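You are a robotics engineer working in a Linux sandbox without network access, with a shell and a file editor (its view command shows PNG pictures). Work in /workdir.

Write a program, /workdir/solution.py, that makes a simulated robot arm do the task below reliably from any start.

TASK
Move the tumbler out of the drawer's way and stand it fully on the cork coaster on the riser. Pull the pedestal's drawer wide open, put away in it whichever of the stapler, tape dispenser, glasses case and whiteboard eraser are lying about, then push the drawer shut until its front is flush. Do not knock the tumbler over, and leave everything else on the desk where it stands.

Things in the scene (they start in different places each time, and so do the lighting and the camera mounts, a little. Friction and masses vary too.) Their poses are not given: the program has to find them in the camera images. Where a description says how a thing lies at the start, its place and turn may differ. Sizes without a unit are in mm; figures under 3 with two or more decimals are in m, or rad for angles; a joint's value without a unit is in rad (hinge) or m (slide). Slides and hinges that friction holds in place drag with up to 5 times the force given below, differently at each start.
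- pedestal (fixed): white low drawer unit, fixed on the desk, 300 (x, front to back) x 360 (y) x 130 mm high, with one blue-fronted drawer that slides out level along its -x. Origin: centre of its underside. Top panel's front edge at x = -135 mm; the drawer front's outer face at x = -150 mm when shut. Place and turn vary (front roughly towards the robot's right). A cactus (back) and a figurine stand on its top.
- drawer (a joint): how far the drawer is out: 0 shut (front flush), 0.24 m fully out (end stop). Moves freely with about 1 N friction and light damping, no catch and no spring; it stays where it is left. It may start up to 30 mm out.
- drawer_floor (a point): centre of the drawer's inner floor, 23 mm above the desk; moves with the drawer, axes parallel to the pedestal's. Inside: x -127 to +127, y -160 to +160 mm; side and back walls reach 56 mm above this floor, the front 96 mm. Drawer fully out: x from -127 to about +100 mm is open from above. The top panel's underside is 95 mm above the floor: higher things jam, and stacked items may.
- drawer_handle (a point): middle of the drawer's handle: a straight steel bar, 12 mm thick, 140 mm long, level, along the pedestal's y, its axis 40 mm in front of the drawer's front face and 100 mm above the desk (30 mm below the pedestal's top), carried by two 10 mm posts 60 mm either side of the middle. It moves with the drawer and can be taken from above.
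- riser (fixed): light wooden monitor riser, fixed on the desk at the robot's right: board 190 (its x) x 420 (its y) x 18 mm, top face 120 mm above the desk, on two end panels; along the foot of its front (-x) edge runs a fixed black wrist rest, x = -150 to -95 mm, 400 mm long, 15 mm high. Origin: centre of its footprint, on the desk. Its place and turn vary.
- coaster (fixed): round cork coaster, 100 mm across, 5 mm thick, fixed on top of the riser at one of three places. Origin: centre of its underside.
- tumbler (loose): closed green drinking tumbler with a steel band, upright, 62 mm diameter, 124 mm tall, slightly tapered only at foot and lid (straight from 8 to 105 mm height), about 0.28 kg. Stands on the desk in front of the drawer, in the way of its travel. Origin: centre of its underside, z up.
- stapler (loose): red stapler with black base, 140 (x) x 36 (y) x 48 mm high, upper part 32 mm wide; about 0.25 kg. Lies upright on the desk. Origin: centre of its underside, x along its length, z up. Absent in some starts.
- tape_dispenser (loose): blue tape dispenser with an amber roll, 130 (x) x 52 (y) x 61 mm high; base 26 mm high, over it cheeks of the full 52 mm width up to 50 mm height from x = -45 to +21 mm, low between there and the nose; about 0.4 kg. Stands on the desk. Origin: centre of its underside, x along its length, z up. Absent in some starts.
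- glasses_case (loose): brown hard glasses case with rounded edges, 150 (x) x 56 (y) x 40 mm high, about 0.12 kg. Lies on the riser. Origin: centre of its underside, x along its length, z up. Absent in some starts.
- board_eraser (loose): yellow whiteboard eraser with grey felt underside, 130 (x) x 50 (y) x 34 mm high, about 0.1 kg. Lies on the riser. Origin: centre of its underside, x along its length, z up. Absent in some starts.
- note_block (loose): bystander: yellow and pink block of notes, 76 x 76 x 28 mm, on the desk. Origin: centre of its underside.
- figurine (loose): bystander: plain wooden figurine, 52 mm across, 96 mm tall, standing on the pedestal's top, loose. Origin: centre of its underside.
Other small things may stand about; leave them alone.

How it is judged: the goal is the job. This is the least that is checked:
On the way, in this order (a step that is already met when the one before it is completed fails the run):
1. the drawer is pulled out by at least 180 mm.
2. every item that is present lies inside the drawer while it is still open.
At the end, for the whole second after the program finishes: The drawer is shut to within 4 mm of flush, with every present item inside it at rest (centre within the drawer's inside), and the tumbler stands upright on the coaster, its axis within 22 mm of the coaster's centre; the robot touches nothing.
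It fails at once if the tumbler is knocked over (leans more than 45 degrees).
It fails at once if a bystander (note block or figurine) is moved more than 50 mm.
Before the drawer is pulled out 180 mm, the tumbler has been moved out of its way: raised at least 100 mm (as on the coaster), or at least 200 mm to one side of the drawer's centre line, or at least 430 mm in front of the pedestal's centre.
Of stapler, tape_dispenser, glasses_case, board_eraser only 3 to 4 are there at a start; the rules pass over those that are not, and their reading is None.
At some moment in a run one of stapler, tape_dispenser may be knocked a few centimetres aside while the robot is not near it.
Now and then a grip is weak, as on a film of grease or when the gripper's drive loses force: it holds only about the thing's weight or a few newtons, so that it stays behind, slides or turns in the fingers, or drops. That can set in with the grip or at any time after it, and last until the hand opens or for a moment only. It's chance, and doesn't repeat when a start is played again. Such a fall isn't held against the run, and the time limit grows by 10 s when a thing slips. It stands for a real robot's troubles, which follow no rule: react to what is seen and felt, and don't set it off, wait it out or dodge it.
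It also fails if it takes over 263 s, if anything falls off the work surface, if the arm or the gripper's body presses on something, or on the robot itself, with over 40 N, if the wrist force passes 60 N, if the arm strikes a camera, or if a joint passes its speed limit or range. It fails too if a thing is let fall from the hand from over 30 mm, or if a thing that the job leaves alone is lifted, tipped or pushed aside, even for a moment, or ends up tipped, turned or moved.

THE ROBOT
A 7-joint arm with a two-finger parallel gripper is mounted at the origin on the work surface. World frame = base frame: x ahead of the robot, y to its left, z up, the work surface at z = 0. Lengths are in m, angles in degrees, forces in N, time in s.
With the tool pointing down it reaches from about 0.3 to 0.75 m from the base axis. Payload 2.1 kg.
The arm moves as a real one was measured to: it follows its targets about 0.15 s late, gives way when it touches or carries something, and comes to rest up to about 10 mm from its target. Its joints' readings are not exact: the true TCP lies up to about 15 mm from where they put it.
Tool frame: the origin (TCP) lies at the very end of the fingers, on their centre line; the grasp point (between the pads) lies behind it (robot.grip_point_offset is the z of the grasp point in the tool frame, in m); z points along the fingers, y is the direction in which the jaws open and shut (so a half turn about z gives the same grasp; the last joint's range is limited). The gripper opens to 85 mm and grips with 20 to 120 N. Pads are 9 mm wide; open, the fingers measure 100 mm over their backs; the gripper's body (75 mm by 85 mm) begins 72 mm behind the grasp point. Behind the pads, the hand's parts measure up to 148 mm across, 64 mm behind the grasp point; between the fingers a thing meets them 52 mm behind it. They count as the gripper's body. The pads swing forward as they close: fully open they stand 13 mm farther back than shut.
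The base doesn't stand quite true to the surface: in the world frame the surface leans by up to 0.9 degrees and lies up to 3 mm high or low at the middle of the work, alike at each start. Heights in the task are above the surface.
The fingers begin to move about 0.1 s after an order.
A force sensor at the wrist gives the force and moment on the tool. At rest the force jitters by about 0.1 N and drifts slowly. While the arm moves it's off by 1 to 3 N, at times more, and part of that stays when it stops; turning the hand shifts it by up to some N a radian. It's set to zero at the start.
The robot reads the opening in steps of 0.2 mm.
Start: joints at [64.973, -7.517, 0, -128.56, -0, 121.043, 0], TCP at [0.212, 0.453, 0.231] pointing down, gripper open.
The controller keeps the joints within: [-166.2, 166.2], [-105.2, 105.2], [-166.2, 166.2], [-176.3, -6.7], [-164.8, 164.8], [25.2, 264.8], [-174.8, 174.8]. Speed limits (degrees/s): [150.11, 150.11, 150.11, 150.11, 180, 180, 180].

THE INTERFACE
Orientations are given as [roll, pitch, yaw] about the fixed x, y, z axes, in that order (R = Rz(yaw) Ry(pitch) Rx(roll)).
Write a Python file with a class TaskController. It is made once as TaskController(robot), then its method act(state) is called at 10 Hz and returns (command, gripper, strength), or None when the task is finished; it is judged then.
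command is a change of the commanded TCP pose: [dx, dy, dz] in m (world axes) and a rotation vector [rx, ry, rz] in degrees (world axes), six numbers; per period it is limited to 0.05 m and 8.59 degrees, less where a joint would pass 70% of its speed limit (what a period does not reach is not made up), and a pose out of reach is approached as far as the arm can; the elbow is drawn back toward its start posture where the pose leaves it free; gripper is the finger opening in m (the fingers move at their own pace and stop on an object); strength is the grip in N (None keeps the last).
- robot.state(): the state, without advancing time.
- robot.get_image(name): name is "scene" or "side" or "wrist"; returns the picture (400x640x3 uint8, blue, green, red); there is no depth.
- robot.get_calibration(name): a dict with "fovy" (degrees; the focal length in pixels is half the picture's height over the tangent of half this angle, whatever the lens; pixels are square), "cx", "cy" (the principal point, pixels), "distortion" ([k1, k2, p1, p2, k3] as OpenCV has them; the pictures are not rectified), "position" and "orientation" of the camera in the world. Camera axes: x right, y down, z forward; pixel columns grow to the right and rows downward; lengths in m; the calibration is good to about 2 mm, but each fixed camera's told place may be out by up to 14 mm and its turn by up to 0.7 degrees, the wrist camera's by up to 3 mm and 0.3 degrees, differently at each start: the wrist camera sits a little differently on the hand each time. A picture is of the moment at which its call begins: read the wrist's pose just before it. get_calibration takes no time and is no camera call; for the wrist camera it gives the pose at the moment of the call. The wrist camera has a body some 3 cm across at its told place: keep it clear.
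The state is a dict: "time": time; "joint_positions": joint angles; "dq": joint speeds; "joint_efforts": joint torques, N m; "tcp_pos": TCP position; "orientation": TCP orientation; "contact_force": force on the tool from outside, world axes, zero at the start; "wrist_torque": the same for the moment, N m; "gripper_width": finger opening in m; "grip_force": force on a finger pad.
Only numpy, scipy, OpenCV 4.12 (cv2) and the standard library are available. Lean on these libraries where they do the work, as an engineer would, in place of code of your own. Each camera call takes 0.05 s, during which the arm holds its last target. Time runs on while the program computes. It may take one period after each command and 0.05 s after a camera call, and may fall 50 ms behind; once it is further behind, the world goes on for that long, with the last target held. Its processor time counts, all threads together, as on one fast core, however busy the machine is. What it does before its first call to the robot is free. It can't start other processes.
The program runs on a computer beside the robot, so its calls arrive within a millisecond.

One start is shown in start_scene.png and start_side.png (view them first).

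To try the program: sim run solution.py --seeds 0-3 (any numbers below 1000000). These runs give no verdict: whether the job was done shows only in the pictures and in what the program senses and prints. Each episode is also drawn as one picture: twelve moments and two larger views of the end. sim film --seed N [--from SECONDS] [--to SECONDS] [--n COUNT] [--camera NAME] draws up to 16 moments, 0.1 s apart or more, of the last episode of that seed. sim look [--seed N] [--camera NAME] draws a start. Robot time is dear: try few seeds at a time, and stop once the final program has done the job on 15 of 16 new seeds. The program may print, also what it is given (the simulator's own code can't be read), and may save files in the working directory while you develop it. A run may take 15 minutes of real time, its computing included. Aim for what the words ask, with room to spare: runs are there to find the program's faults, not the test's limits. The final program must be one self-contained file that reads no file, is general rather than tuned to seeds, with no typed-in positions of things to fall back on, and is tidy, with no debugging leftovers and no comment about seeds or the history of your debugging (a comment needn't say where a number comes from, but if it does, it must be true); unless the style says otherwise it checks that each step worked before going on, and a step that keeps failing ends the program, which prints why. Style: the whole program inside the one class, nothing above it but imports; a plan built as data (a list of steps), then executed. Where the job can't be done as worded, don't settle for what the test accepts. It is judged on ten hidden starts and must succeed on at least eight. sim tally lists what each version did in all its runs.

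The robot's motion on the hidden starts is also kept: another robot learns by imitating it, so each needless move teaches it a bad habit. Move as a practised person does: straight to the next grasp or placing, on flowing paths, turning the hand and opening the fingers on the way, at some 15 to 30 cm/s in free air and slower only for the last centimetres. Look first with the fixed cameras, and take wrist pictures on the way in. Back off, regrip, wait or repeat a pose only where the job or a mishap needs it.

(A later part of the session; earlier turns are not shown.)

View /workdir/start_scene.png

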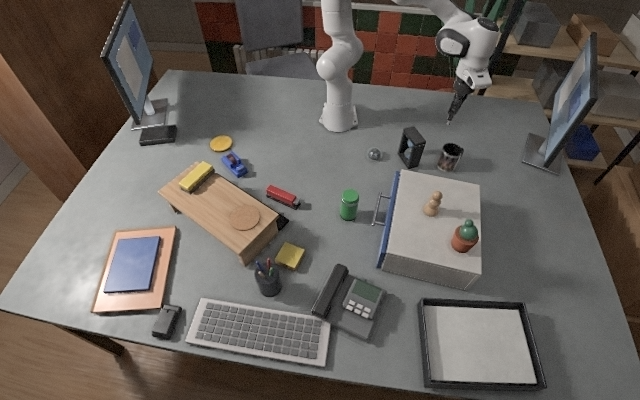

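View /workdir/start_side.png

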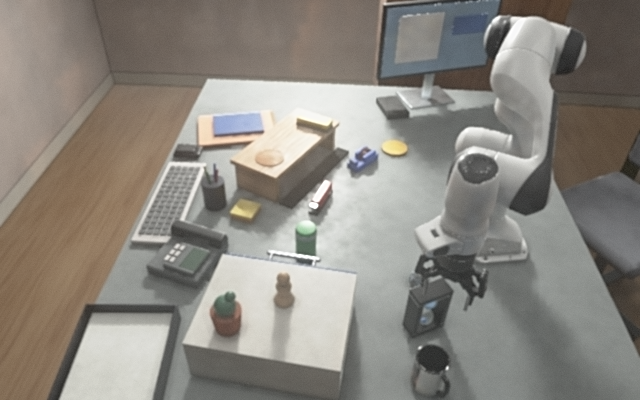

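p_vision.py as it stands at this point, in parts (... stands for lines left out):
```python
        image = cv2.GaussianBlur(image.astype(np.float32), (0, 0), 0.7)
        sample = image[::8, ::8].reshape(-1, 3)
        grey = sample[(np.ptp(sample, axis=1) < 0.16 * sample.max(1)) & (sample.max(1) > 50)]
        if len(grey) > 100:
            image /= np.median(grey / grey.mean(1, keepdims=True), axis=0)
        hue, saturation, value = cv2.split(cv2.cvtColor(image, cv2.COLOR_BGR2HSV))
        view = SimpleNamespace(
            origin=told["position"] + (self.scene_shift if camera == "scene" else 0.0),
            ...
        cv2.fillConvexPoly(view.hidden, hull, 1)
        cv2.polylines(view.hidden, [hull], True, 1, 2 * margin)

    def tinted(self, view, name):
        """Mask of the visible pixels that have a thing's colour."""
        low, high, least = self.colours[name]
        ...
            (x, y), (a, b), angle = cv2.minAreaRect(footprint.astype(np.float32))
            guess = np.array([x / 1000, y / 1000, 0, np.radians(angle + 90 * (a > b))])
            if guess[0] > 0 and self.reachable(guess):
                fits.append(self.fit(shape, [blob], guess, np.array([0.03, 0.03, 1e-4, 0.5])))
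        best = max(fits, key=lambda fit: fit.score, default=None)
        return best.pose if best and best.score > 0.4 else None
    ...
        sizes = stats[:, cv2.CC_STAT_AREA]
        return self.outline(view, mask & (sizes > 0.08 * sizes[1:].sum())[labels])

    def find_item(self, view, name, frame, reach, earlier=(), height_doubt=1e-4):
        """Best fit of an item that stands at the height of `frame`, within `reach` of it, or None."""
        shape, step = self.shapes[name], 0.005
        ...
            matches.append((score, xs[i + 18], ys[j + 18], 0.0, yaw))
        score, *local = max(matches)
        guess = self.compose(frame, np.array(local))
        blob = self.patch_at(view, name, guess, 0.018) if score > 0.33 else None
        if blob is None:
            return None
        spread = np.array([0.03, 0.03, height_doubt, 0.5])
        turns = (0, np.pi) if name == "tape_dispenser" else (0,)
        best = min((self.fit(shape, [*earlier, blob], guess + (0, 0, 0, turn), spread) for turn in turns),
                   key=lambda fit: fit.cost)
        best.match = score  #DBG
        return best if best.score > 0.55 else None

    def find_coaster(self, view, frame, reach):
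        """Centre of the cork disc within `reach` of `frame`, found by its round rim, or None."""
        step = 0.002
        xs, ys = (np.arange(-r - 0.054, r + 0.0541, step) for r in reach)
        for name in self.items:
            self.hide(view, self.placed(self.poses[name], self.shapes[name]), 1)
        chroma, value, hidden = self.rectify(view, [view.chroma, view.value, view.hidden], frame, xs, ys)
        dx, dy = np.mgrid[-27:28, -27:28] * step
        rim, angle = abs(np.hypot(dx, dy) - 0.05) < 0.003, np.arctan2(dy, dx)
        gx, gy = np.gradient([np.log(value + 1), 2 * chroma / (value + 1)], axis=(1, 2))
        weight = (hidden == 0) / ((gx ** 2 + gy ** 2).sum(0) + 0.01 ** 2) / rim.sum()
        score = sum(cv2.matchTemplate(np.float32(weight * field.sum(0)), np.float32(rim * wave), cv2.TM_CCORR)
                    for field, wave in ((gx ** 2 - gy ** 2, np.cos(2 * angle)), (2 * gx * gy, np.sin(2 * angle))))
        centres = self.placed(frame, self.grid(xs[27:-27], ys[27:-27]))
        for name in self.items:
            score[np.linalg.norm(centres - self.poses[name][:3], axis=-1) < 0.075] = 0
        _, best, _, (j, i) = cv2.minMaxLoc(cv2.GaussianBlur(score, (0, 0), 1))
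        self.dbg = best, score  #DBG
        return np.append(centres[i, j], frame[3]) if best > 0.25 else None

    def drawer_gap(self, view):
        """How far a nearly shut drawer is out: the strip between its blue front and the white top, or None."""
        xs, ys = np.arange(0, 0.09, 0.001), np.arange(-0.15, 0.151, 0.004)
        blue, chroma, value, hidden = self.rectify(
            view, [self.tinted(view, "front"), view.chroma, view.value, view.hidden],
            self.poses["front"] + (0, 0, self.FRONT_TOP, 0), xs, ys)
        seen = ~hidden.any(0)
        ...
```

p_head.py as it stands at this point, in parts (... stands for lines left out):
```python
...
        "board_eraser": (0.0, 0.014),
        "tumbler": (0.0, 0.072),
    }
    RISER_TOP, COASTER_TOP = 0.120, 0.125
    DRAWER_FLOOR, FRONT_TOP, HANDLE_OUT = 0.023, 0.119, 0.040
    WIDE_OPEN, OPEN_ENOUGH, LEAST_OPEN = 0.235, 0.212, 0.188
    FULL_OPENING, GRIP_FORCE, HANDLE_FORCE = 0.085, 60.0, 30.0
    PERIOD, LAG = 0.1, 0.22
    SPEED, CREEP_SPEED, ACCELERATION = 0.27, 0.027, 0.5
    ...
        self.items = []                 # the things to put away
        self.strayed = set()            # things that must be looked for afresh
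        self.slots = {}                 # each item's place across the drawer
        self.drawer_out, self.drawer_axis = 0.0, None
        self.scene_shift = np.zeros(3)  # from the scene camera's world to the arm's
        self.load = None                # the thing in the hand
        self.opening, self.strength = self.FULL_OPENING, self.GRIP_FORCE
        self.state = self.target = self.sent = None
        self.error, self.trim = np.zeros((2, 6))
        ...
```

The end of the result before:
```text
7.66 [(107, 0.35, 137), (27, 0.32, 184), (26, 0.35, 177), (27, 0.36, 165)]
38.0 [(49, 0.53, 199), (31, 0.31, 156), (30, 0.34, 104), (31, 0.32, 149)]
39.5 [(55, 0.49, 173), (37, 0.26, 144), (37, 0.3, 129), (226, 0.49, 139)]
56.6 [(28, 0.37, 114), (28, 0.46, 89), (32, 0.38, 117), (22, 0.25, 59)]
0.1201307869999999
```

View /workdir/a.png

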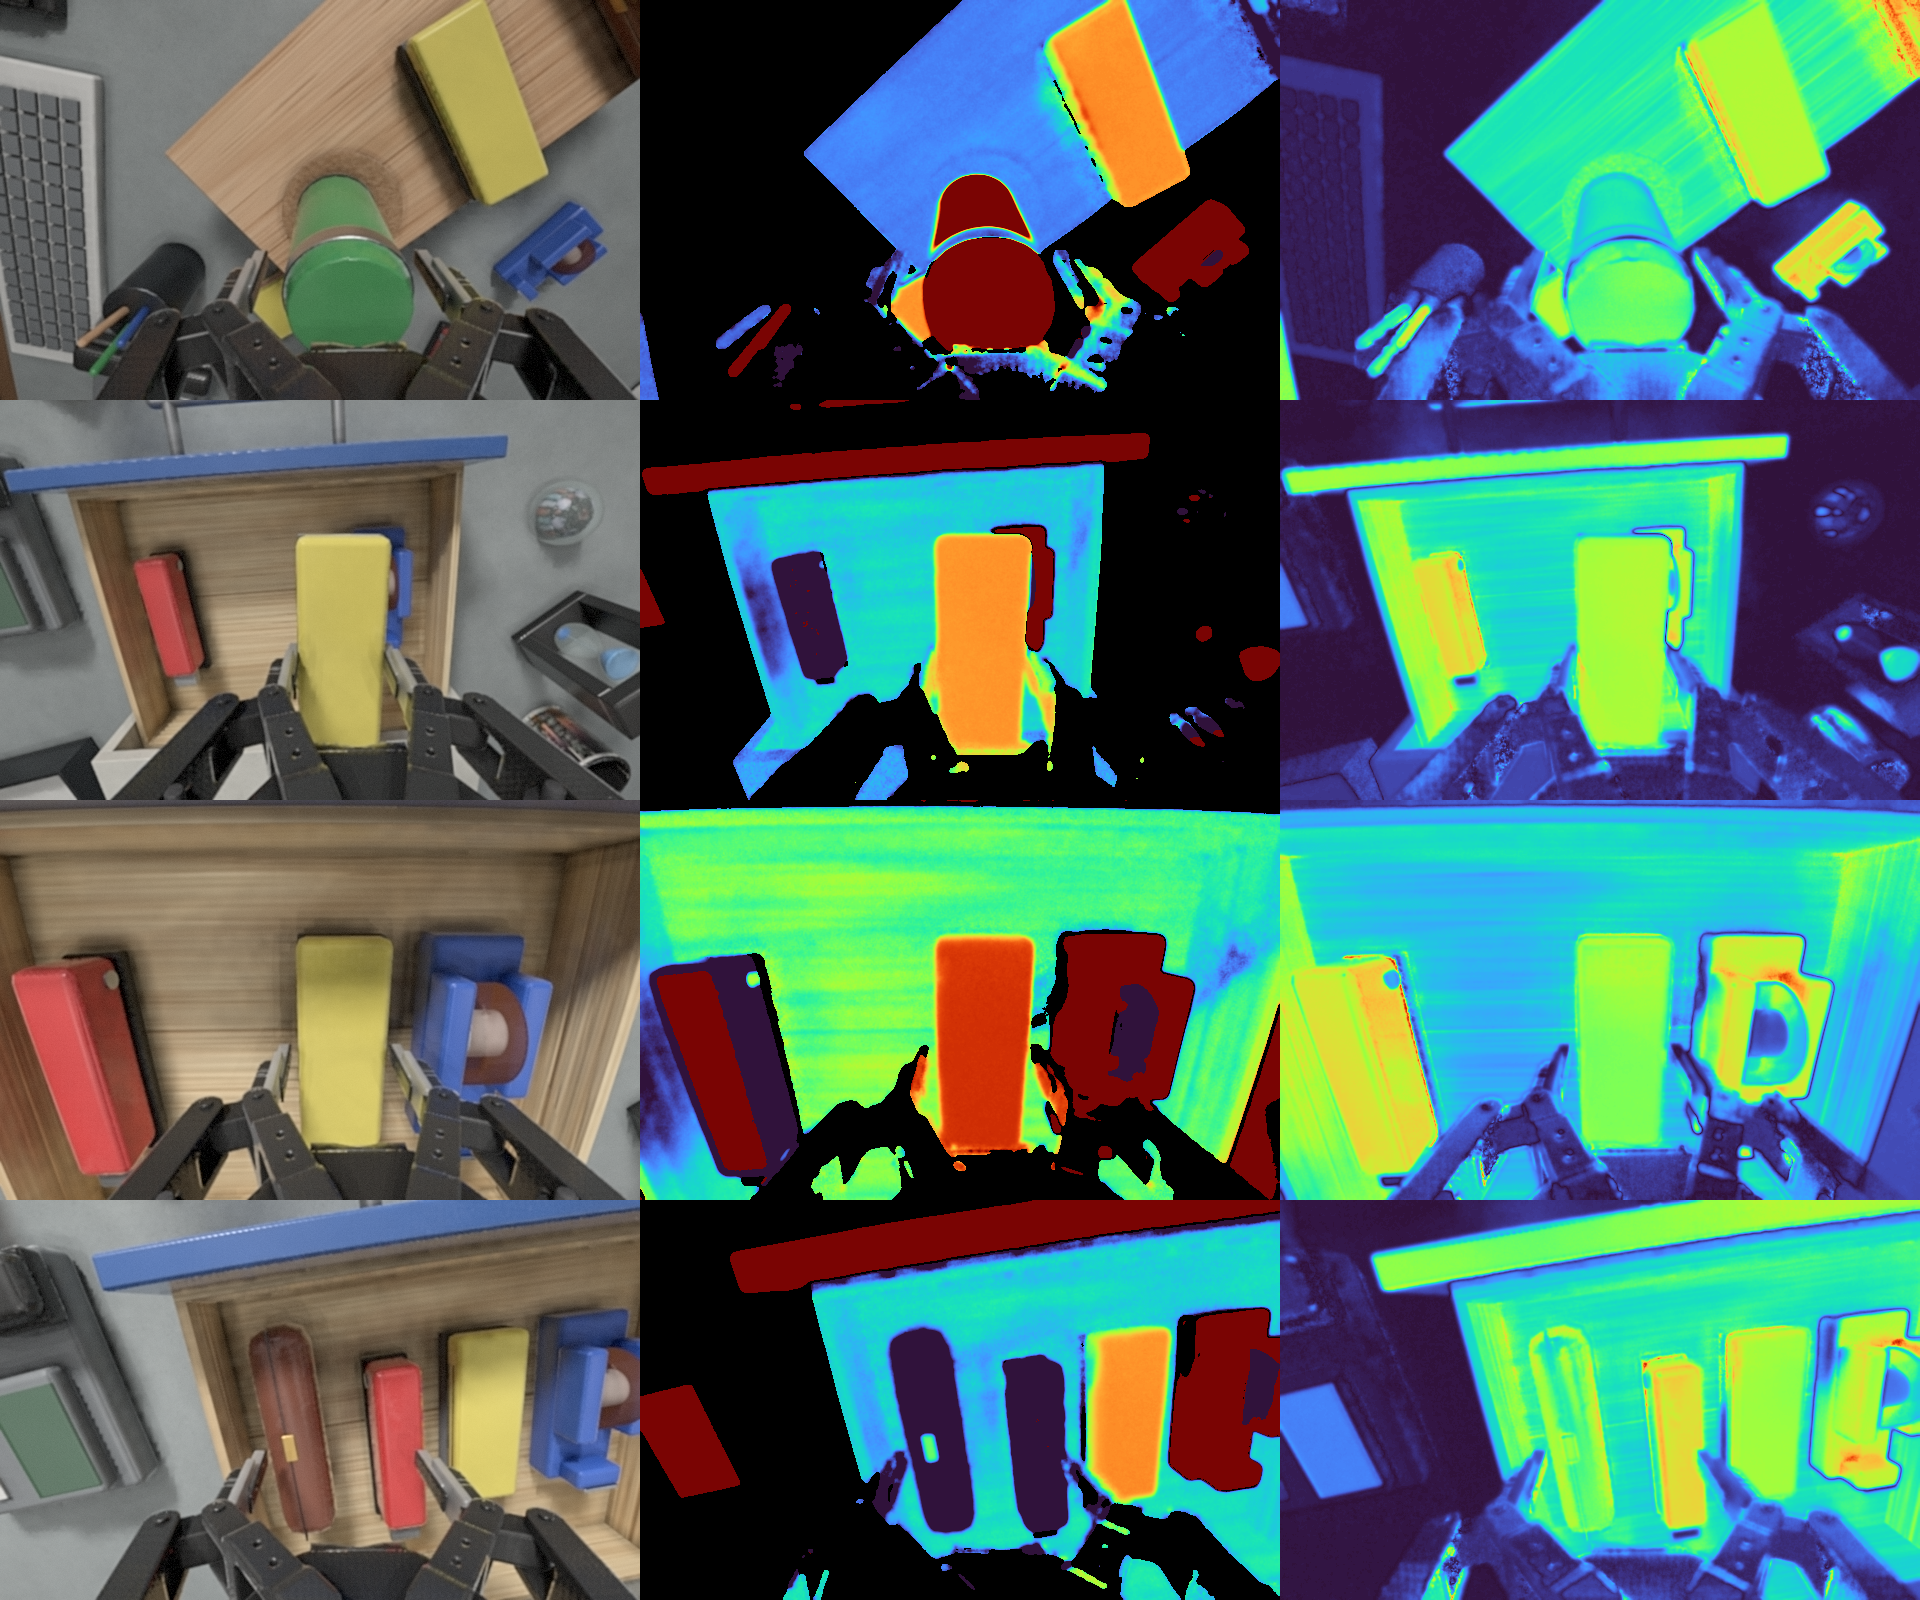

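```bash
cd /workdir; cat > ed.py <<'E'
import re
class F:
    def __init__(s,p): s.p=p; s.t=open(p).read()
    def r(s,a,b):
        assert a in s.t,a
        s.t=s.t.replace(a,b); return s
    def m(s,name,new):
        k=re.search(r'(?ms)^(    @staticmethod\n)?    def %s\(.*?(?=^\n    (?:def |@|# ---)|\Z)'%name,s.t); assert k,name
        s.t=s.t[:k.start()]+new.lstrip('\n')+s.t[k.end():]; return s
    def w(s): open(s.p,'w').write(s.t)
E
python3 - <<'E'
from ed import F
v=F('p_vision.py')
v.r('''        if len(grey) > 100:
            image /= np.median(grey / grey.mean(1, keepdims=True), axis=0)
''','''        if len(grey) > 0.4 * len(sample) or (len(grey) and camera not in self.whites):
            self.whites[camera] = np.median(grey / grey.mean(1, keepdims=True), axis=0)
        image /= self.whites.get(camera, 1.0)
''')
v.m('fit','''
    def fit(self, shape, blob, guess, spread):
        """Pose near `guess` at which a shape's silhouette matches a patch, and how well it does."""
        def errors(step):
            pixels = self.edge_errors(blob, self.placed(guess + step * spread, shape))
            return np.r_[0.5 * pixels / (1 + pixels ** 2) ** 0.25, step]

        result = least_squares(errors, np.zeros(len(guess)), max_nfev=12, ftol=1e-3)
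        pose = guess + result.x * spread
        return SimpleNamespace(pose=pose, cost=result.cost, blob=blob,
                               score=self.overlap(blob, self.placed(pose, shape)))
''')
v.r("[blob], guess, np.array([0.03, 0.03, 1e-4, 0.5])","blob, guess, (0.03, 0.03, 0, 0.5)")
v.r(", earlier=(), height_doubt=1e-4","").r("        spread = np.array([0.03, 0.03, height_doubt, 0.5])\n","").r("[*earlier, blob], guess + (0, 0, 0, turn), spread)","blob, guess + (0, 0, 0, turn), (0.02, 0.02, 0, 0.3))")
v.r("        return best if best.score > 0.55 else None","        return best if best.score > (0.35 if name in self.strayed else 0.55) else None")
v.r("if score > 0.33 else","if score > (0.25 if name in self.strayed else 0.33) else")
v.m('find_coaster','''
    def find_coaster(self, view, frame, reach):
        """Centre of the cork disc within `reach` of `frame`, found by its round rim, or None."""
        def along_rim(field, wave):
            return cv2.matchTemplate(np.float32(field * (hidden == 0)), np.float32(rim * wave), cv2.TM_CCORR)

        step = 0.002
        xs, ys = (np.arange(-r - 0.054, r + 0.0541, step) for r in reach)
        view = self.masked(view, [name for name in self.items if name in self.poses], 1)
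        layers = [cv2.blur(view.chroma, (3, 3)), cv2.blur(view.value, (3, 3)), view.hidden]
        chroma, value, hidden = self.rectify(view, layers, frame, xs, ys)
        dx, dy = np.mgrid[-27:28, -27:28] * step
        rim, angle = abs(np.hypot(dx, dy) - 0.05) < 0.003, np.arctan2(dy, dx)
        gx, gy = np.gradient([np.log(value + 1), 2 * chroma / (value + 1)], axis=(1, 2))
        power = (gx ** 2 + gy ** 2).sum(0) + 0.012 ** 2
        score = (along_rim((gx ** 2 - gy ** 2).sum(0) / power, np.cos(2 * angle))
                 + along_rim((2 * gx * gy).sum(0) / power, np.sin(2 * angle)))
        score /= np.maximum(along_rim(1.0, 1.0).max(), 0.5 * rim.sum())
        centres = self.placed(frame, self.grid(xs[27:-27], ys[27:-27]))
        for name in self.items:
            score[np.linalg.norm(centres - self.poses[name][:3], axis=-1) < 0.075] = 0
        _, best, _, (j, i) = cv2.minMaxLoc(cv2.GaussianBlur(score, (0, 0), 1))
        self.dbg = best, score  #DBG
        return np.append(centres[i, j], frame[3]) if best > 0.33 else None
''')
v.r('''    def tinted(''','''    def masked(self, view, names, margin):
        """A copy of a view in which some known things are hidden."""
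        view = SimpleNamespace(**{**vars(view), "hidden": view.hidden.copy()})
        for name in names:
            self.hide(view, self.placed(self.poses[name], self.shapes[name]), margin)
        return view

    def tinted(''')
v.w()

h=F('p_head.py')
h.r('''        self.drawer_out, self.drawer_axis = 0.0, None
''','''        self.stowed = []                # the items that lie in the drawer
        self.drawer_axis = None         # the direction in which the drawer shuts
        self.drawer_home = None         # where its front is when shut
        self.whites = {}                # each camera's white balance
''')
h.r('''    RISER_TOP,''','''    LOOKALIKES = {"front": "tape_dispenser", "tape_dispenser": "front",
                  "board_eraser": "note_block", "note_block": "board_eraser"}
    RISER_TOP,''').r("FULL_OPENING, GRIP_FORCE, HANDLE_FORCE = 0.085, 60.0, 30.0","FULL_OPENING, HANDLE_OPENING = 0.085, 0.036\n    GRIP_FORCE, HANDLE_FORCE, LIGHT_FORCE = 60.0, 30.0, 20.0")
h.w()

t=F('p_task.py')
t.m('make_plan','''
    def make_plan(self):
        """The job as a list of (step, arguments...); the item nearest the drawer goes last, when it has most room."""
        distance = {name: np.linalg.norm((self.poses[name] - self.poses["front"])[:3]) for name in self.items}
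        order = sorted(self.items, key=lambda name: (self.poses[name][2], distance[name]), reverse=True)
        return [(self.stand_tumbler,),
                (self.open_drawer,),
                *[(self.put_away, name) for name in order],
                (self.shut_drawer,)]
''')
t.r('''[:, 0]

        board''','''[:, 0]
        self.drawer_home = self.poses["front"][:3].copy()

        board''')
t.r('''                self.poses[name] = found.pose
        self.items''','''                self.poses[name] = found.pose
            if found and name == "board_eraser":
                # The drawer's wood is yellower than the riser's: split the hues midway.
                inside = cv2.fillConvexPoly(np.zeros_like(view.hidden), found.blob.hull, 1) > 0
                self.colours[name] = (float(wood + 5 + np.percentile(view.hue[inside], 75)) / 2, *yellow[1:])
        self.items''')
t.m('stand_tumbler','''
    def stand_tumbler(self):
        """Carry the tumbler to the middle of the coaster."""
        def spot(view=None):
            if view:
                self.track_coaster(view, next(reaches))
            coaster = self.poses["coaster"]
            azimuth = np.arctan2(coaster[1], coaster[0])
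            return np.append(coaster[:3], np.clip(yaw, azimuth - 2.2, azimuth + 2.2))

        yield from self.pick_up("tumbler")
        yaw, reaches = self.target[3], iter((0.03, 0.03, 0.016))
        view = yield from self.set_down(spot, (0.17, 0.11, 0.045), self.FULL_OPENING)
        self.track_coaster(self.masked(view, ["tumbler"], 4), 0.012)
        offset = (self.poses["tumbler"] - self.poses["coaster"])[:2]
        self.log("on coaster", offset)  #DBG
        if np.linalg.norm(offset) > 0.015:
            raise self.Mishap("the tumbler stands off the coaster's middle")
''')
t.m('open_drawer','''
    def open_drawer(self):
        """Take the handle from above and pull the drawer out, after moving aside any item that blocks it."""
        def handle():
            return self.hand_pose(self.compose(self.poses["front"], (-self.HANDLE_OUT, 0, 0.083, -np.pi / 2)))

        def check_way(view):
            for name in loose:
                if self.room_beside(name) < self.WIDE_OPEN + 0.08:
                    self.track(view, name)

        def look(view):
            if not self.track_front(view):
                return None
            gap = self.drawer_gap(view) if nearly_shut else None
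            self.log("gap", gap)  #DBG
            if gap is not None:
                self.drawer_home = self.poses["front"][:3] + gap * self.drawer_axis
            check_way(view)
            return handle()

        loose = [name for name in self.poses if name in self.SIZES]
        nearly_shut = self.drawer_out < 0.05
        check_way(self.snap("scene"))
        for name in self.items:
            if self.room_beside(name) < self.OPEN_ENOUGH:
                yield from self.move_aside(name)

        yield from self.reach_for(handle(), self.HANDLE_OPENING, look, "the drawer's front")
        room = min(map(self.room_beside, loose))
        if room < self.LEAST_OPEN:
            raise self.Mishap(f"the {min(loose, key=self.room_beside)} is in the drawer's way")
        goal = min(room, np.clip(room - 0.02, self.OPEN_ENOUGH, self.WIDE_OPEN))
        held = 0.007 < (yield from self.close_hand(self.HANDLE_FORCE)) < 0.018
        self.log("room", room, goal, held)  #DBG
        if held:
            yield from self.slide_drawer(self.drawer_out - goal, self.HANDLE_OUT, creep=0.0, force=20.0)
            held = 0.007 < self.state["gripper_width"] < 0.018
        yield from self.open_hand(self.HANDLE_OPENING)
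        if not held:
            front = self.find_large(self.snap("scene"), "front")
            if front is not None:
                self.move_front(np.append(front[:3], self.poses["front"][3]))
            raise self.Mishap("the handle was not held")
        if self.drawer_out < goal - 0.015:
            raise self.Mishap(f"the drawer came out only {1000 * self.drawer_out:.0f} mm")
''')
t.r("self.set_down(lambda: best, None, (),","self.set_down(lambda view=None: best, (0.1,),")
t.m('put_away','''
    def put_away(self, name):
        """Lay an item in the drawer, lengthwise to the drawer's travel."""
        def spot(view=None):
            if view:
                self.track_front(view)
                for other in self.stowed:
                    self.track(view, other)
            return self.choose_spot(name, release)

        if name in self.strayed and not self.load:
            yield from self.search(name)
        if not self.lies_well(name):
            yield from self.pick_up(name)
            release = self.load.width + 0.012
            yield from self.set_down(spot, (0.19, 0.1), release)
            self.log("in drawer", self.relative(self.poses["front"], self.poses[name]), self.slots[name])  #DBG
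            if not self.in_drawer(name):
                raise self.Mishap("it does not lie on the drawer's floor")
        self.stowed.append(name)

    def in_drawer(self, name):
        x, y, z, _ = self.relative(self.poses["front"], self.poses[name])
        return 0.03 < x < 0.26 and abs(y) < 0.155 and z < self.DRAWER_FLOOR + 0.02

    def lies_well(self, name):
        """Whether an item has fallen flat into the drawer and is best left as it lies."""
        rim = self.placed(self.poses[name], self.underside(name))
        if not self.in_drawer(name) or self.clearance(rim, self.obstacles(name)).min() < -0.008:
            return False
        across = self.placed(self.relative(self.poses["front"], self.poses[name]), self.underside(name))[:, 1]
        waiting = set(self.items) - {name, *self.stowed}
        in_the_way = any(abs(across - self.slots[other]).min() < self.SIZES[other][1] / 2 + 0.012 for other in waiting)
        return not in_the_way or self.choose_grasp(name).room < -0.004

    def choose_spot(self, name, opening):
        """The place on the drawer's floor, nearest to an item's own, that has room for it and the fingers."""
        front = self.poses["front"]
        own = self.compose(front, (0.016 + self.drawer_out / 2, self.slots[name], self.DRAWER_FLOOR, 0))
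        hand = np.r_[-self.load.pose[:3], 0, self.load.lean]
        body = self.placed(own, np.vstack([self.underside(name), self.placed(hand, self.hand_points(opening))]))
        shifts = self.grid((0, -0.02, 0.02), np.arange(-0.26, 0.26, 0.004)).reshape(-1, 3)
        shifts = shifts[abs(shifts[:, 1] + self.slots[name]) < 0.135] @ self.turn(front[3]).T
        room = self.clearance(body + shifts[:, None], self.obstacles(name)).min(1)
        best = np.argmin(np.maximum(0.006 - room, 0) + 0.05 * np.linalg.norm(shifts, axis=1) + (room < -0.002))
        self.log("   spot", shifts[best], room[best], self.drawer_out)  #DBG
        return own + np.append(shifts[best], 0)
''')
t.m('shut_drawer','''
    def shut_drawer(self):
        """Push the handle with the fingertips until the drawer stops, then see that it is flush."""
        def start():
            return self.hand_pose(self.compose(self.poses["front"], (-lead - run_up, 0, 0.082, 0)))

        def look(view):
            self.track_front(view)
            return start()

        lead, run_up = self.HANDLE_OUT + 0.0105, 0.018
        yield from self.reach_for(start(), self.opening, look, "the handle", (0.12,))
        stopped = yield from self.slide_drawer(self.drawer_out + run_up + 0.025, lead, creep=0.032, force=13.0)
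        left = self.drawer_out
        back = self.target - np.r_[0.03 * self.drawer_axis, 0, 0]
        yield from self.follow(self.curve(self.target, back, back + (0, 0, 0.14, 0, 0), 20))
        view = self.snap("wrist")
        self.track_front(view)
        gap = self.drawer_gap(view)
        self.log("shut", stopped, left, gap)  #DBG
        if not stopped or (left > 0.012 if gap is None else gap > 0.003):
            raise self.Mishap("the drawer is not flush")
''')
t.r("distance, creep, force, lead=HANDLE_OUT","distance, lead, creep, force")
t.r('''        self.poses["front"] = front + np.append(moved * inward, 0)
        self.drawer_out -= moved
''','''        self.move_front(front + np.append(moved * inward, 0))
''')
t.m('pick_up','''
    def pick_up(self, name):
        """Close the hand on a thing, aiming with the wrist camera on the way in."""
        def look(view):
            if not self.track(view, name):
                return None
            better = self.choose_grasp(name, near=grasp.hand)
            self.opening = better.opening
            self.log("   grasp", better.hand, better.opening, better.room)  #DBG
            return better.hand

        if self.load:
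            return
        if name in self.strayed:
            yield from self.search(name)
        grasp, expected = self.choose_grasp(name), self.poses[name]
        try:
            yield from self.reach_for(grasp.hand, grasp.opening, look, f"the {name}")
        except self.Mishap:
            self.strayed.add(name)
            raise
        if name == "tumbler" and not self.scene_shift.any():
            self.scene_shift[:2] = (self.poses[name] - expected)[:2]
            self.drawer_home += self.scene_shift
            for other in self.poses.keys() - {name}:
                self.poses[other][:3] += self.scene_shift
        opening = self.opening
        width = yield from self.close_hand(self.GRIP_FORCE)
        self.log("closed", width, self.state["grip_force"], self.hand_now() - self.target[:4])  #DBG
        if not 0.024 < width < 0.07:
            self.strayed.add(name)
            yield from self.open_hand(opening)
            raise self.Mishap("the fingers missed it")
        held = self.relative(self.hand_now(), self.poses[name])
        held[1], held[3] = 0.0, np.pi * round(held[3] / np.pi)
        self.load = SimpleNamespace(name=name, width=width, pose=held, lean=self.target[4], droop=0.0)
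''')
t.m('set_down','''
    def set_down(self, spot, stations, opening):
        """Carry the load to spot(view), lower it until it is felt to stand and let go; returns a view of it."""
        def goal(place):
            return self.hand_pose(place - np.append(self.turn(place[3]) @ load.pose[:3], 0), load.lean)

        def look(view):
            nonlocal level
            self.track_load(view)
            level = goal(spot(view))
            return level + (0, 0, load.droop, 0, 0)

        load, level = self.load, goal(spot())
        self.strength = self.GRIP_FORCE
        touched = yield from self.travel(level, look, stations, beyond=0.025)
        self.log("touch", touched, (self.hand_now() - level[:4]), load.droop)  #DBG
        if self.target[2] > level[2] + 0.012:
            # One end may hang low: a light grip lets it swing level as it is pressed down.
            self.strength = self.LIGHT_FORCE
            path = np.linspace(self.target, np.r_[self.target[:2], level[2] - 0.02, self.target[3:]], 20)
            touched = yield from self.follow(path, 0.04, until=lambda: self.state["contact_force"][2] > 14)
            self.track_load(self.snap("wrist"))
            self.log("pressed", touched, (self.hand_now() - level[:4]), load.droop)  #DBG
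            if self.target[2] - load.droop > level[2] + 0.018:
                raise self.Mishap("something lies under it")
        if not touched:
            raise self.Mishap("felt nothing to stand it on")
        yield from self.open_hand(min(opening, self.FULL_OPENING))
        pose = self.poses[load.name] = self.compose(self.hand_now(), load.pose)
        pose[2] = min(pose[2], level[2] + load.pose[2] + 0.005)
        view = self.snap("wrist")
        if not self.track(view, load.name, reach=0.02):
            self.strayed.add(load.name)
            raise self.Mishap("it is not where it was put")
        return view
''')
t.m('reach_for','''
    def reach_for(self, goal, opening, look, what, stations=(0.22, 0.13, 0.065)):
        """Bring the empty hand to a thing that `look` must have seen before the last centimetres."""
        def revise(view):
            aims.append(look(view))
            if len(aims) == len(stations) and all(aim is None for aim in aims):
                raise self.Mishap(f"the wrist camera does not see {what}")
            return aims[-1]

        aims = []
        if (yield from self.travel(goal, revise, stations, opening=opening)):
            if self.target[2] > goal[2] + 0.012:
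                raise self.Mishap(f"the hand met something on its way down to {what}")
            yield self.command(self.target + (0, 0, 0.008, 0, 0))
''')
t.r('''self.level_at(self.poses[name])''','''self.level_at(self.poses[name], name)''')
t.m('level_at','''
    @property
    def drawer_out(self):
        return (self.drawer_home - self.poses["front"][:3]) @ self.drawer_axis

    def move_front(self, pose):
        """Note a new pose of the drawer's front; what lies in the drawer goes with it."""
        for name in self.stowed:
            self.poses[name] = self.compose(pose, self.relative(self.poses["front"], self.poses[name]))
        self.poses["front"] = pose

    def level_at(self, pose, name):
        """Height of what a thing would lie on at this place."""
        for other in set(self.items) - {name}:
            if (abs(self.relative(self.poses[other], pose)[:2]) < np.array(self.SIZES[other][:2]) / 2 + 0.008).all():
                return self.poses[other][2] + self.SIZES[other][2]
        x, y, _, _ = self.relative(self.poses["front"], pose)
        if abs(y) < 0.18 and 0 < x < self.drawer_out + 0.3:
            return self.DRAWER_FLOOR if x < self.drawer_out + 0.03 else 0.13
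        x, y, _, _ = self.relative(self.poses["riser"], pose)
        return self.RISER_TOP if abs(x) < 0.095 and abs(y) < 0.21 else 0.0
''')
t.m('search','''
    def search(self, name):
        """Find a thing that is no longer where it was believed to be, rising for a wider view if need be."""
        for cameras in (("wrist", "scene"), ("wrist", "scene", "side")):
            for camera in cameras:
                view = self.without_lookalikes(self.snap(camera), name)
                yield from self.pause(1)
                level = self.poses[name][2]
                for _ in range(3):
                    found = self.find_item(view, name, np.r_[self.poses[name][:2], level, 0], (0.22, 0.22))
                    self.log("search", camera, level, found and found.pose, found and found.score)  #DBG
                    self.show(view, name, found)  #DBG
                    if not found:
                        break
                    level = self.level_at(found.pose, name)
                    if abs(level - found.pose[2]) < 0.03:
                        self.poses[name] = np.r_[found.pose[:2], level, found.pose[3]]
                        return
            above = self.hand_pose(np.r_[self.target[:2], max(0.3, self.target[2] + 0.01), self.target[3]])
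            yield from self.follow(np.linspace(self.target, above, 20))
        raise self.Mishap(f"cannot find the {name}")
''')
t.m('without_lookalikes','''
    def without_lookalikes(self, view, name):
        """A view in which the other known thing of about this thing's colour is hidden."""
        other = self.LOOKALIKES.get(name)
        standing = other in self.poses and not (self.load and self.load.name == other)
        return self.masked(view, [other] if standing else [], 4)
''')
t.m('track','''
    def track(self, view, name, reach=0.08):
        """Update a loose thing's pose from a view; returns whether enough of it was seen."""
        view, pose = self.without_lookalikes(view, name), self.poses[name]
        if name == "tumbler":
            blob = self.patch_at(view, name, pose, reach)
            found = blob and self.fit(self.shapes[name], blob, pose, (0.03, 0.03, 0, 0))
        else:
            found = self.find_item(view, name, pose, (reach, reach))
        self.log("  track", name, *((found.pose, found.score, found.cost, len(found.blob.edge)) if found else ()))  #DBG
        self.show(view, name, found)  #DBG
        if not found or found.score < 0.35 or len(found.blob.edge) < (48 if name in self.stowed else 30):
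            return False
        self.poses[name] = found.pose
        return True

    def track_coaster(self, view, reach):
        """Update the coaster's place, and the riser's with it."""
        found = self.find_coaster(view, self.poses["coaster"], (reach, reach))
        self.log("  coaster", found, self.dbg[0])  #DBG
        if found is not None:
            self.poses["riser"][:2] += found[:2] - self.poses["coaster"][:2]
            self.poses["coaster"] = found
''')
t.m('track_front','''
    def track_front(self, view):
        """Update the pose of the drawer's front; returns whether it was seen."""
        view, pose = self.without_lookalikes(view, "front"), self.poses["front"]
        if (view.origin - pose[:3]) @ self.drawer_axis > 0.015:
            self.hide(view, self.placed(pose, self.box((0.015, 0.2), (-0.168, 0.168), (0.0, 0.079))), 3)
        blob = self.patch_at(view, "front", pose, 0.025)
        found = blob and self.fit(self.shapes["front"], blob, pose, (0.005, 0.005, 0, 0.03))
        self.log("  front", *((found.pose, found.score, found.cost, len(found.blob.edge)) if found else ()))  #DBG
        self.show(view, "front", found)  #DBG
        if not found or found.score < 0.6:
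            return False
        self.move_front(found.pose)
        return True
''')
t.m('track_load','''
    def track_load(self, view):
        """See whether the load has slid or swung in the fingers, then hide it in the view."""
        load, shape = self.load, self.shapes[self.load.name]
        hand = view.hand_axes @ self.attitude((0, 0, 0, 0, load.lean)).as_matrix().T
        inner = self.without_lookalikes(view, load.name)
        inner.origin, inner.axes = (view.origin - view.hand_place) @ hand, hand.T @ view.axes
        pose = np.append(load.pose, 0.0)
        blob = self.patch_at(inner, load.name, pose, 0.015)
        found = blob and self.fit(shape, blob, pose, (0.003, 0.003, 0.005, 0.02, 0.15))
        self.log("  load", load.pose, *((found.pose, found.score, found.cost, len(found.blob.edge)) if found else ()))  #DBG
        self.show(inner, load.name, found)  #DBG
        if found and found.score > 0.8:
            pose = found.pose
            sunk = load.pose[2] - self.placed(pose, self.underside(load.name))[:, 2].min()
            load.droop = sunk if sunk > 0.008 else 0.0
            if not load.droop:
                load.pose[:2] = pose[0], np.clip(pose[1], -0.004, 0.004)
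        inner.hidden = view.hidden
        self.hide(inner, self.placed(pose, shape), 5)
''')
t.r('''    def arch(self, goal, rise''','''    def arch(self, start, goal, rise''').r("        start = self.target\n        span","        span")
t.m('route','''
    def way_out(self, rim, blocks):
        """The shortest level shift after which a load can rise past the drawer's front and handle."""
        if self.clearance(rim, blocks[:2]).min() > 0.014:
            return np.zeros(3)
        steps = np.arange(-0.08, 0.081, 0.008)
        shifts = self.grid(steps, steps).reshape(-1, 3)
        room = self.clearance(rim + (0, 0, 0.03) + shifts[:, None], blocks).min(1)
        return shifts[np.argmin(np.maximum(0.014 - room, 0) + 0.1 * np.linalg.norm(shifts, axis=1))]

    def route(self, goal, opening):
        """The lowest arch to the goal that keeps the hand and its load clear of everything."""
        body, blocks = self.hand_points(opening), self.obstacles(self.load and self.load.name)
        start, rise, lead_in = self.target, 0.04, np.empty((0, 5))
        if self.load:
            rim = self.placed(self.load.pose, self.underside(self.load.name))
            rim = self.placed(np.array([0, 0, 0, 0, -self.load.lean]), rim)
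            body, rise = np.vstack([body, rim]), 0.015
            shift = self.way_out(self.placed(start, rim), blocks)
            if np.linalg.norm(shift) > 0.001:
                self.log("way out", shift)  #DBG
                corner = start + (shift[0], shift[1], 0.015, 0, 0)
                start = corner + (0, 0, 0.025, 0, 0)
                lead_in = self.curve(self.target, corner, start, 10)[:-1]
        if self.clearance(self.placed(start, body), blocks).min() > 0.03 and start[2] > 0.1:
            rise = 0.001
        lowest = max(start[2] + 1.6 * rise, goal[2] + 0.085)
        options = []
        for extra, bow in itertools.product(np.arange(0, 0.2, 0.025), (0.0, 0.06, 0.12)):
            path, across = self.arch(start, goal, rise, lowest + extra, bow)
            checked = np.r_[0, 4:42:2, len(path) - 1]
            room = self.clearance(np.array([self.placed(pose, body) for pose in path[checked]]), blocks).min(1)
            wanted = np.minimum(room[0] + 0.3 * across, room[-1] + 0.3 * (across[-1] - across)) - 0.003
            options.append(((np.minimum(wanted[checked], 0.028) - room).max(), path))
            if options[-1][0] <= 0:
                break
        self.log("route", len(options), lowest + extra, bow, min(o[0] for o in options))  #DBG
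        return np.vstack([lead_in, min(options, key=lambda option: round(max(option[0], 0), 3))[1]])
''')
t.m('travel','''
    def travel(self, goal, look, stations, opening=0.0, beyond=0.0):
        """Arch over to the goal and feel on for `beyond` below it; returns whether the hand touched down.

        At each of `stations`, a distance before the goal, `look` gets a wrist picture and may return a better goal.
        """
        def watch(left):
            nonlocal risen
            if not risen and (self.state["tcp_pos"][2] > clear_height or left < 0.08 + beyond):
                risen, self.opening = True, opening
            if views:
                better = look(views.pop())
                return None if better is None else better - goal
            if risen and due and left - beyond < due[0]:
                due.pop(0)
                views.append(self.snap("wrist"))
            return None

        def touched():
            forces.append(self.state["contact_force"][2])
            lowering = self.target[2] < self.history[0][1][2] - 0.005
            return risen and lowering and forces[-1] - np.median(forces) > 4.5

        path = self.route(goal, self.load.width if self.load else max(opening, self.opening))
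        if beyond:
            path = np.vstack([path[:-1], np.linspace(goal, goal - (0, 0, beyond, 0, 0), 8)])
        clear_height = min(path[0, 2] + 0.035, path[:, 2].max() - 0.02)
        risen, due, views, forces = False, list(stations), [], deque(maxlen=15)
        return (yield from self.follow(path, creep=beyond + 0.006 if beyond else 0.0, until=touched, watch=watch))
''')
t.r('''                print(f"{self.state['time']:.1f} s, {label}: {mishap}")
                yield from self.pause(1)''','''                print(f"{self.state['time']:.1f} s, {label}: {mishap}")
                yield from self.pause(4)''')
t.r('''            self.load = None
            raise''','''            self.load, self.opening = None, self.FULL_OPENING
            raise''')
t.w()
E
./go.sh 0-1; cat run.log
```

```text
seed 0: ran (5.03 s, 0.12 s of it while the program computed)
  peaks (forces smoothed over 0.04 s; joint_speed as a share of its limit): {'wrist_N': 12.51, 'joint_speed': 0.36}
  printed:
    Traceback (most recent call last):
      File "/workdir/dev.py", line 1112, in act
        try: out = self._act(state)
                   ~~~~~~~~~^^^^^^^
      File "/workdir/dev.py", line 82, in act
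        return next(self.program, None)
      File "/workdir/dev.py", line 102, in run
        if not (yield from self.attempt(*step)):
                ^^^^^^^^^^^^^^^^^^^^^^^^^^^^^^
      File "/workdir/dev.py", line 112, in attempt
        yield from step(*arguments)
      File "/workdir/dev.py", line 176, in stand_tumbler
        view = yield from self.set_down(spot, (0.17, 0.11, 0.045), self.FULL_OPENING)
               ^^^^^^^^^^^^^^^^^^^^^^^^^^^^^^^^^^^^^^^^^^^^^^^^^^^^^^^^^^^^^^^^^^^^^^
      File "/workdir/dev.py", line 421, in set_down
        load, level = self.load, goal(spot())
                                 ~~~~^^^^^^^^
      File "/workdir/dev.py", line 413, in goal
        return self.hand_pose(place - np.append(self.turn(place[3]) @ load.pose[:3], 0), load.lean)
                                                                      ^^^^
    NameError: cannot access free variable 'load' where it is not associated with a value in enclosing scope. Did you mean: 'self.load'?
    0.00 STEP survey
    0.05 survey tumbler [455.4 121.4 0.0 82.8] front [515.9 279.2 0.0 81.2] riser [576.8 -403.9 0.0 322.0] stapler [424.7 -28.8 0.0 443.6] tape_dispenser [342.6 -238.6 0.0 421.2] glasses_case [481.6 -477.6 120.0 147.3] board_eraser [565.2 -377.8 120.0 314.0] note_block [665.7 -90.7 0.0 408.0] coaster [641.9 -272.0 125.0 322.0]
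    0.28 STEP stand_tumbler
    0.28 route 1 0.233 0.000 -0.003
    2.02   track tumbler [489.9 122.1 0.0 82.8] 0.864 19.168 72
    2.02    grasp [489.9 122.1 65.9 115.4 0.0] 0.085 0.051
    2.27   track tumbler [487.2 121.5 0.0 82.8] 0.955 5.182 72
    2.27    grasp [487.2 121.5 65.9 115.4 0.0] 0.085 0.050
    2.62   track tumbler [482.7 120.0 0.0 82.8] 0.964 6.108 72
    2.62    grasp [482.7 120.0 65.9 115.4 0.0] 0.085 0.048
    3.73 closed 0.060 66.889 [0.7 0.0 0.2 -0.2]
    Traceback (most recent call last):
      File "/workdir/dev.py", line 1112, in act
        try: out = self._act(state)
                   ~~~~~~~~~^^^^^^^
      File "/workdir/dev.py", line 82, in act
        return next(self.program, None)
      File "/workdir/dev.py", line 102, in run
        if not (yield from self.attempt(*step)):
                ^^^^^^^^^^^^^^^^^^^^^^^^^^^^^^
      File "/workdir/dev.py", line 112, in attempt
        yield from step(*arguments)
      File "/workdir/dev.py", line 176, in stand_tumbler
        view = yield from self.set_down(spot, (0.17, 0.11, 0.045), self.FULL_OPENING)
               ^^^^^^^^^^^^^^^^^^^^^^^^^^^^^^^^^^^^^^^^^^^^^^^^^^^^^^^^^^^^^^^^^^^^^^
      File "/workdir/dev.py", line 421, in set_down
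        load, level = self.load, goal(spot())
                                 ~~~~^^^^^^^^
      File "/workdir/dev.py", line 413, in goal
        return self.hand_pose(place - np.append(self.turn(place[3]) @ load.pose[:3], 0), load.lean)
                                                                      ^^^^
    NameError: cannot access free variable 'load' where it is not associated with a value in enclosing scope. Did you mean: 'self.load'?
    
    KEY 1.24354
seed 1: ran (5.42 s, 0.12 s of it while the program computed)
  peaks (forces smoothed over 0.04 s; joint_speed as a share of its limit): {'wrist_N': 12.47, 'joint_speed': 0.39}
  printed:
    Traceback (most recent call last):
      File "/workdir/dev.py", line 1112, in act
        try: out = self._act(state)
                   ~~~~~~~~~^^^^^^^
      File "/workdir/dev.py", line 82, in act
        return next(self.program, None)
      File "/workdir/dev.py", line 102, in run
        if not (yield from self.attempt(*step)):
                ^^^^^^^^^^^^^^^^^^^^^^^^^^^^^^
      File "/workdir/dev.py", line 112, in attempt
        yield from step(*arguments)
      File "/workdir/dev.py", line 176, in stand_tumbler
        view = yield from self.set_down(spot, (0.17, 0.11, 0.045), self.FULL_OPENING)
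               ^^^^^^^^^^^^^^^^^^^^^^^^^^^^^^^^^^^^^^^^^^^^^^^^^^^^^^^^^^^^^^^^^^^^^^
      File "/workdir/dev.py", line 421, in set_down
        load, level = self.load, goal(spot())
                                 ~~~~^^^^^^^^
      File "/workdir/dev.py", line 413, in goal
        return self.hand_pose(place - np.append(self.turn(place[3]) @ load.pose[:3], 0), load.lean)
                                                                      ^^^^
    NameError: cannot access free variable 'load' where it is not associated with a value in enclosing scope. Did you mean: 'self.load'?
    0.00 STEP survey
    0.05 survey tumbler [576.2 165.2 0.0 79.1] front [521.2 288.5 0.0 98.7] riser [632.8 -334.2 0.0 328.8] stapler [418.8 -238.1 0.0 440.4] tape_dispenser [517.1 -6.4 0.0 457.2] glasses_case [564.1 -426.1 120.0 147.7] board_eraser [626.3 -318.3 120.0 154.1] note_block [647.7 7.4 0.0 499.3] coaster [686.8 -198.6 125.0 328.8]
    0.27 STEP stand_tumbler
    0.27 route 3 0.233 0.120 -0.003
    2.32   track tumbler [583.5 169.8 0.0 79.1] 0.971 2.902 72
    2.32    grasp [583.5 169.8 65.9 106.9 0.0] 0.085 0.051
    2.67   track tumbler [579.7 166.7 0.0 79.1] 0.969 3.008 72
    2.67    grasp [579.7 166.7 65.9 106.9 0.0] 0.085 0.051
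    2.92   track tumbler [577.1 165.0 0.0 79.1] 0.960 5.370 72
    2.92    grasp [577.1 165.0 65.9 106.9 0.0] 0.085 0.051
    4.12 closed 0.060 67.932 [0.2 2.6 -0.5 -0.3]
    Traceback (most recent call last):
      File "/workdir/dev.py", line 1112, in act
        try: out = self._act(state)
                   ~~~~~~~~~^^^^^^^
      File "/workdir/dev.py", line 82, in act
        return next(self.program, None)
      File "/workdir/dev.py", line 102, in run
        if not (yield from self.attempt(*step)):
                ^^^^^^^^^^^^^^^^^^^^^^^^^^^^^^
      File "/workdir/dev.py", line 112, in attempt
        yield from step(*arguments)
      File "/workdir/dev.py", line 176, in stand_tumbler
        view = yield from self.set_down(spot, (0.17, 0.11, 0.045), self.FULL_OPENING)
               ^^^^^^^^^^^^^^^^^^^^^^^^^^^^^^^^^^^^^^^^^^^^^^^^^^^^^^^^^^^^^^^^^^^^^^
      File "/workdir/dev.py", line 421, in set_down
        load, level = self.load, goal(spot())
                                 ~~~~^^^^^^^^
      File "/workdir/dev.py", line 413, in goal
        return self.hand_pose(place - np.append(self.turn(place[3]) @ load.pose[:3], 0), load.lean)
                                                                      ^^^^
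    NameError: cannot access free variable 'load' where it is not associated with a value in enclosing scope. Did you mean: 'self.load'?
    
    KEY 1.24974
seed 0 drawn, picture: /workdir/pics/film_52_0.png
seed 1 drawn, picture: /workdir/pics/film_52_1.png
2 run
```

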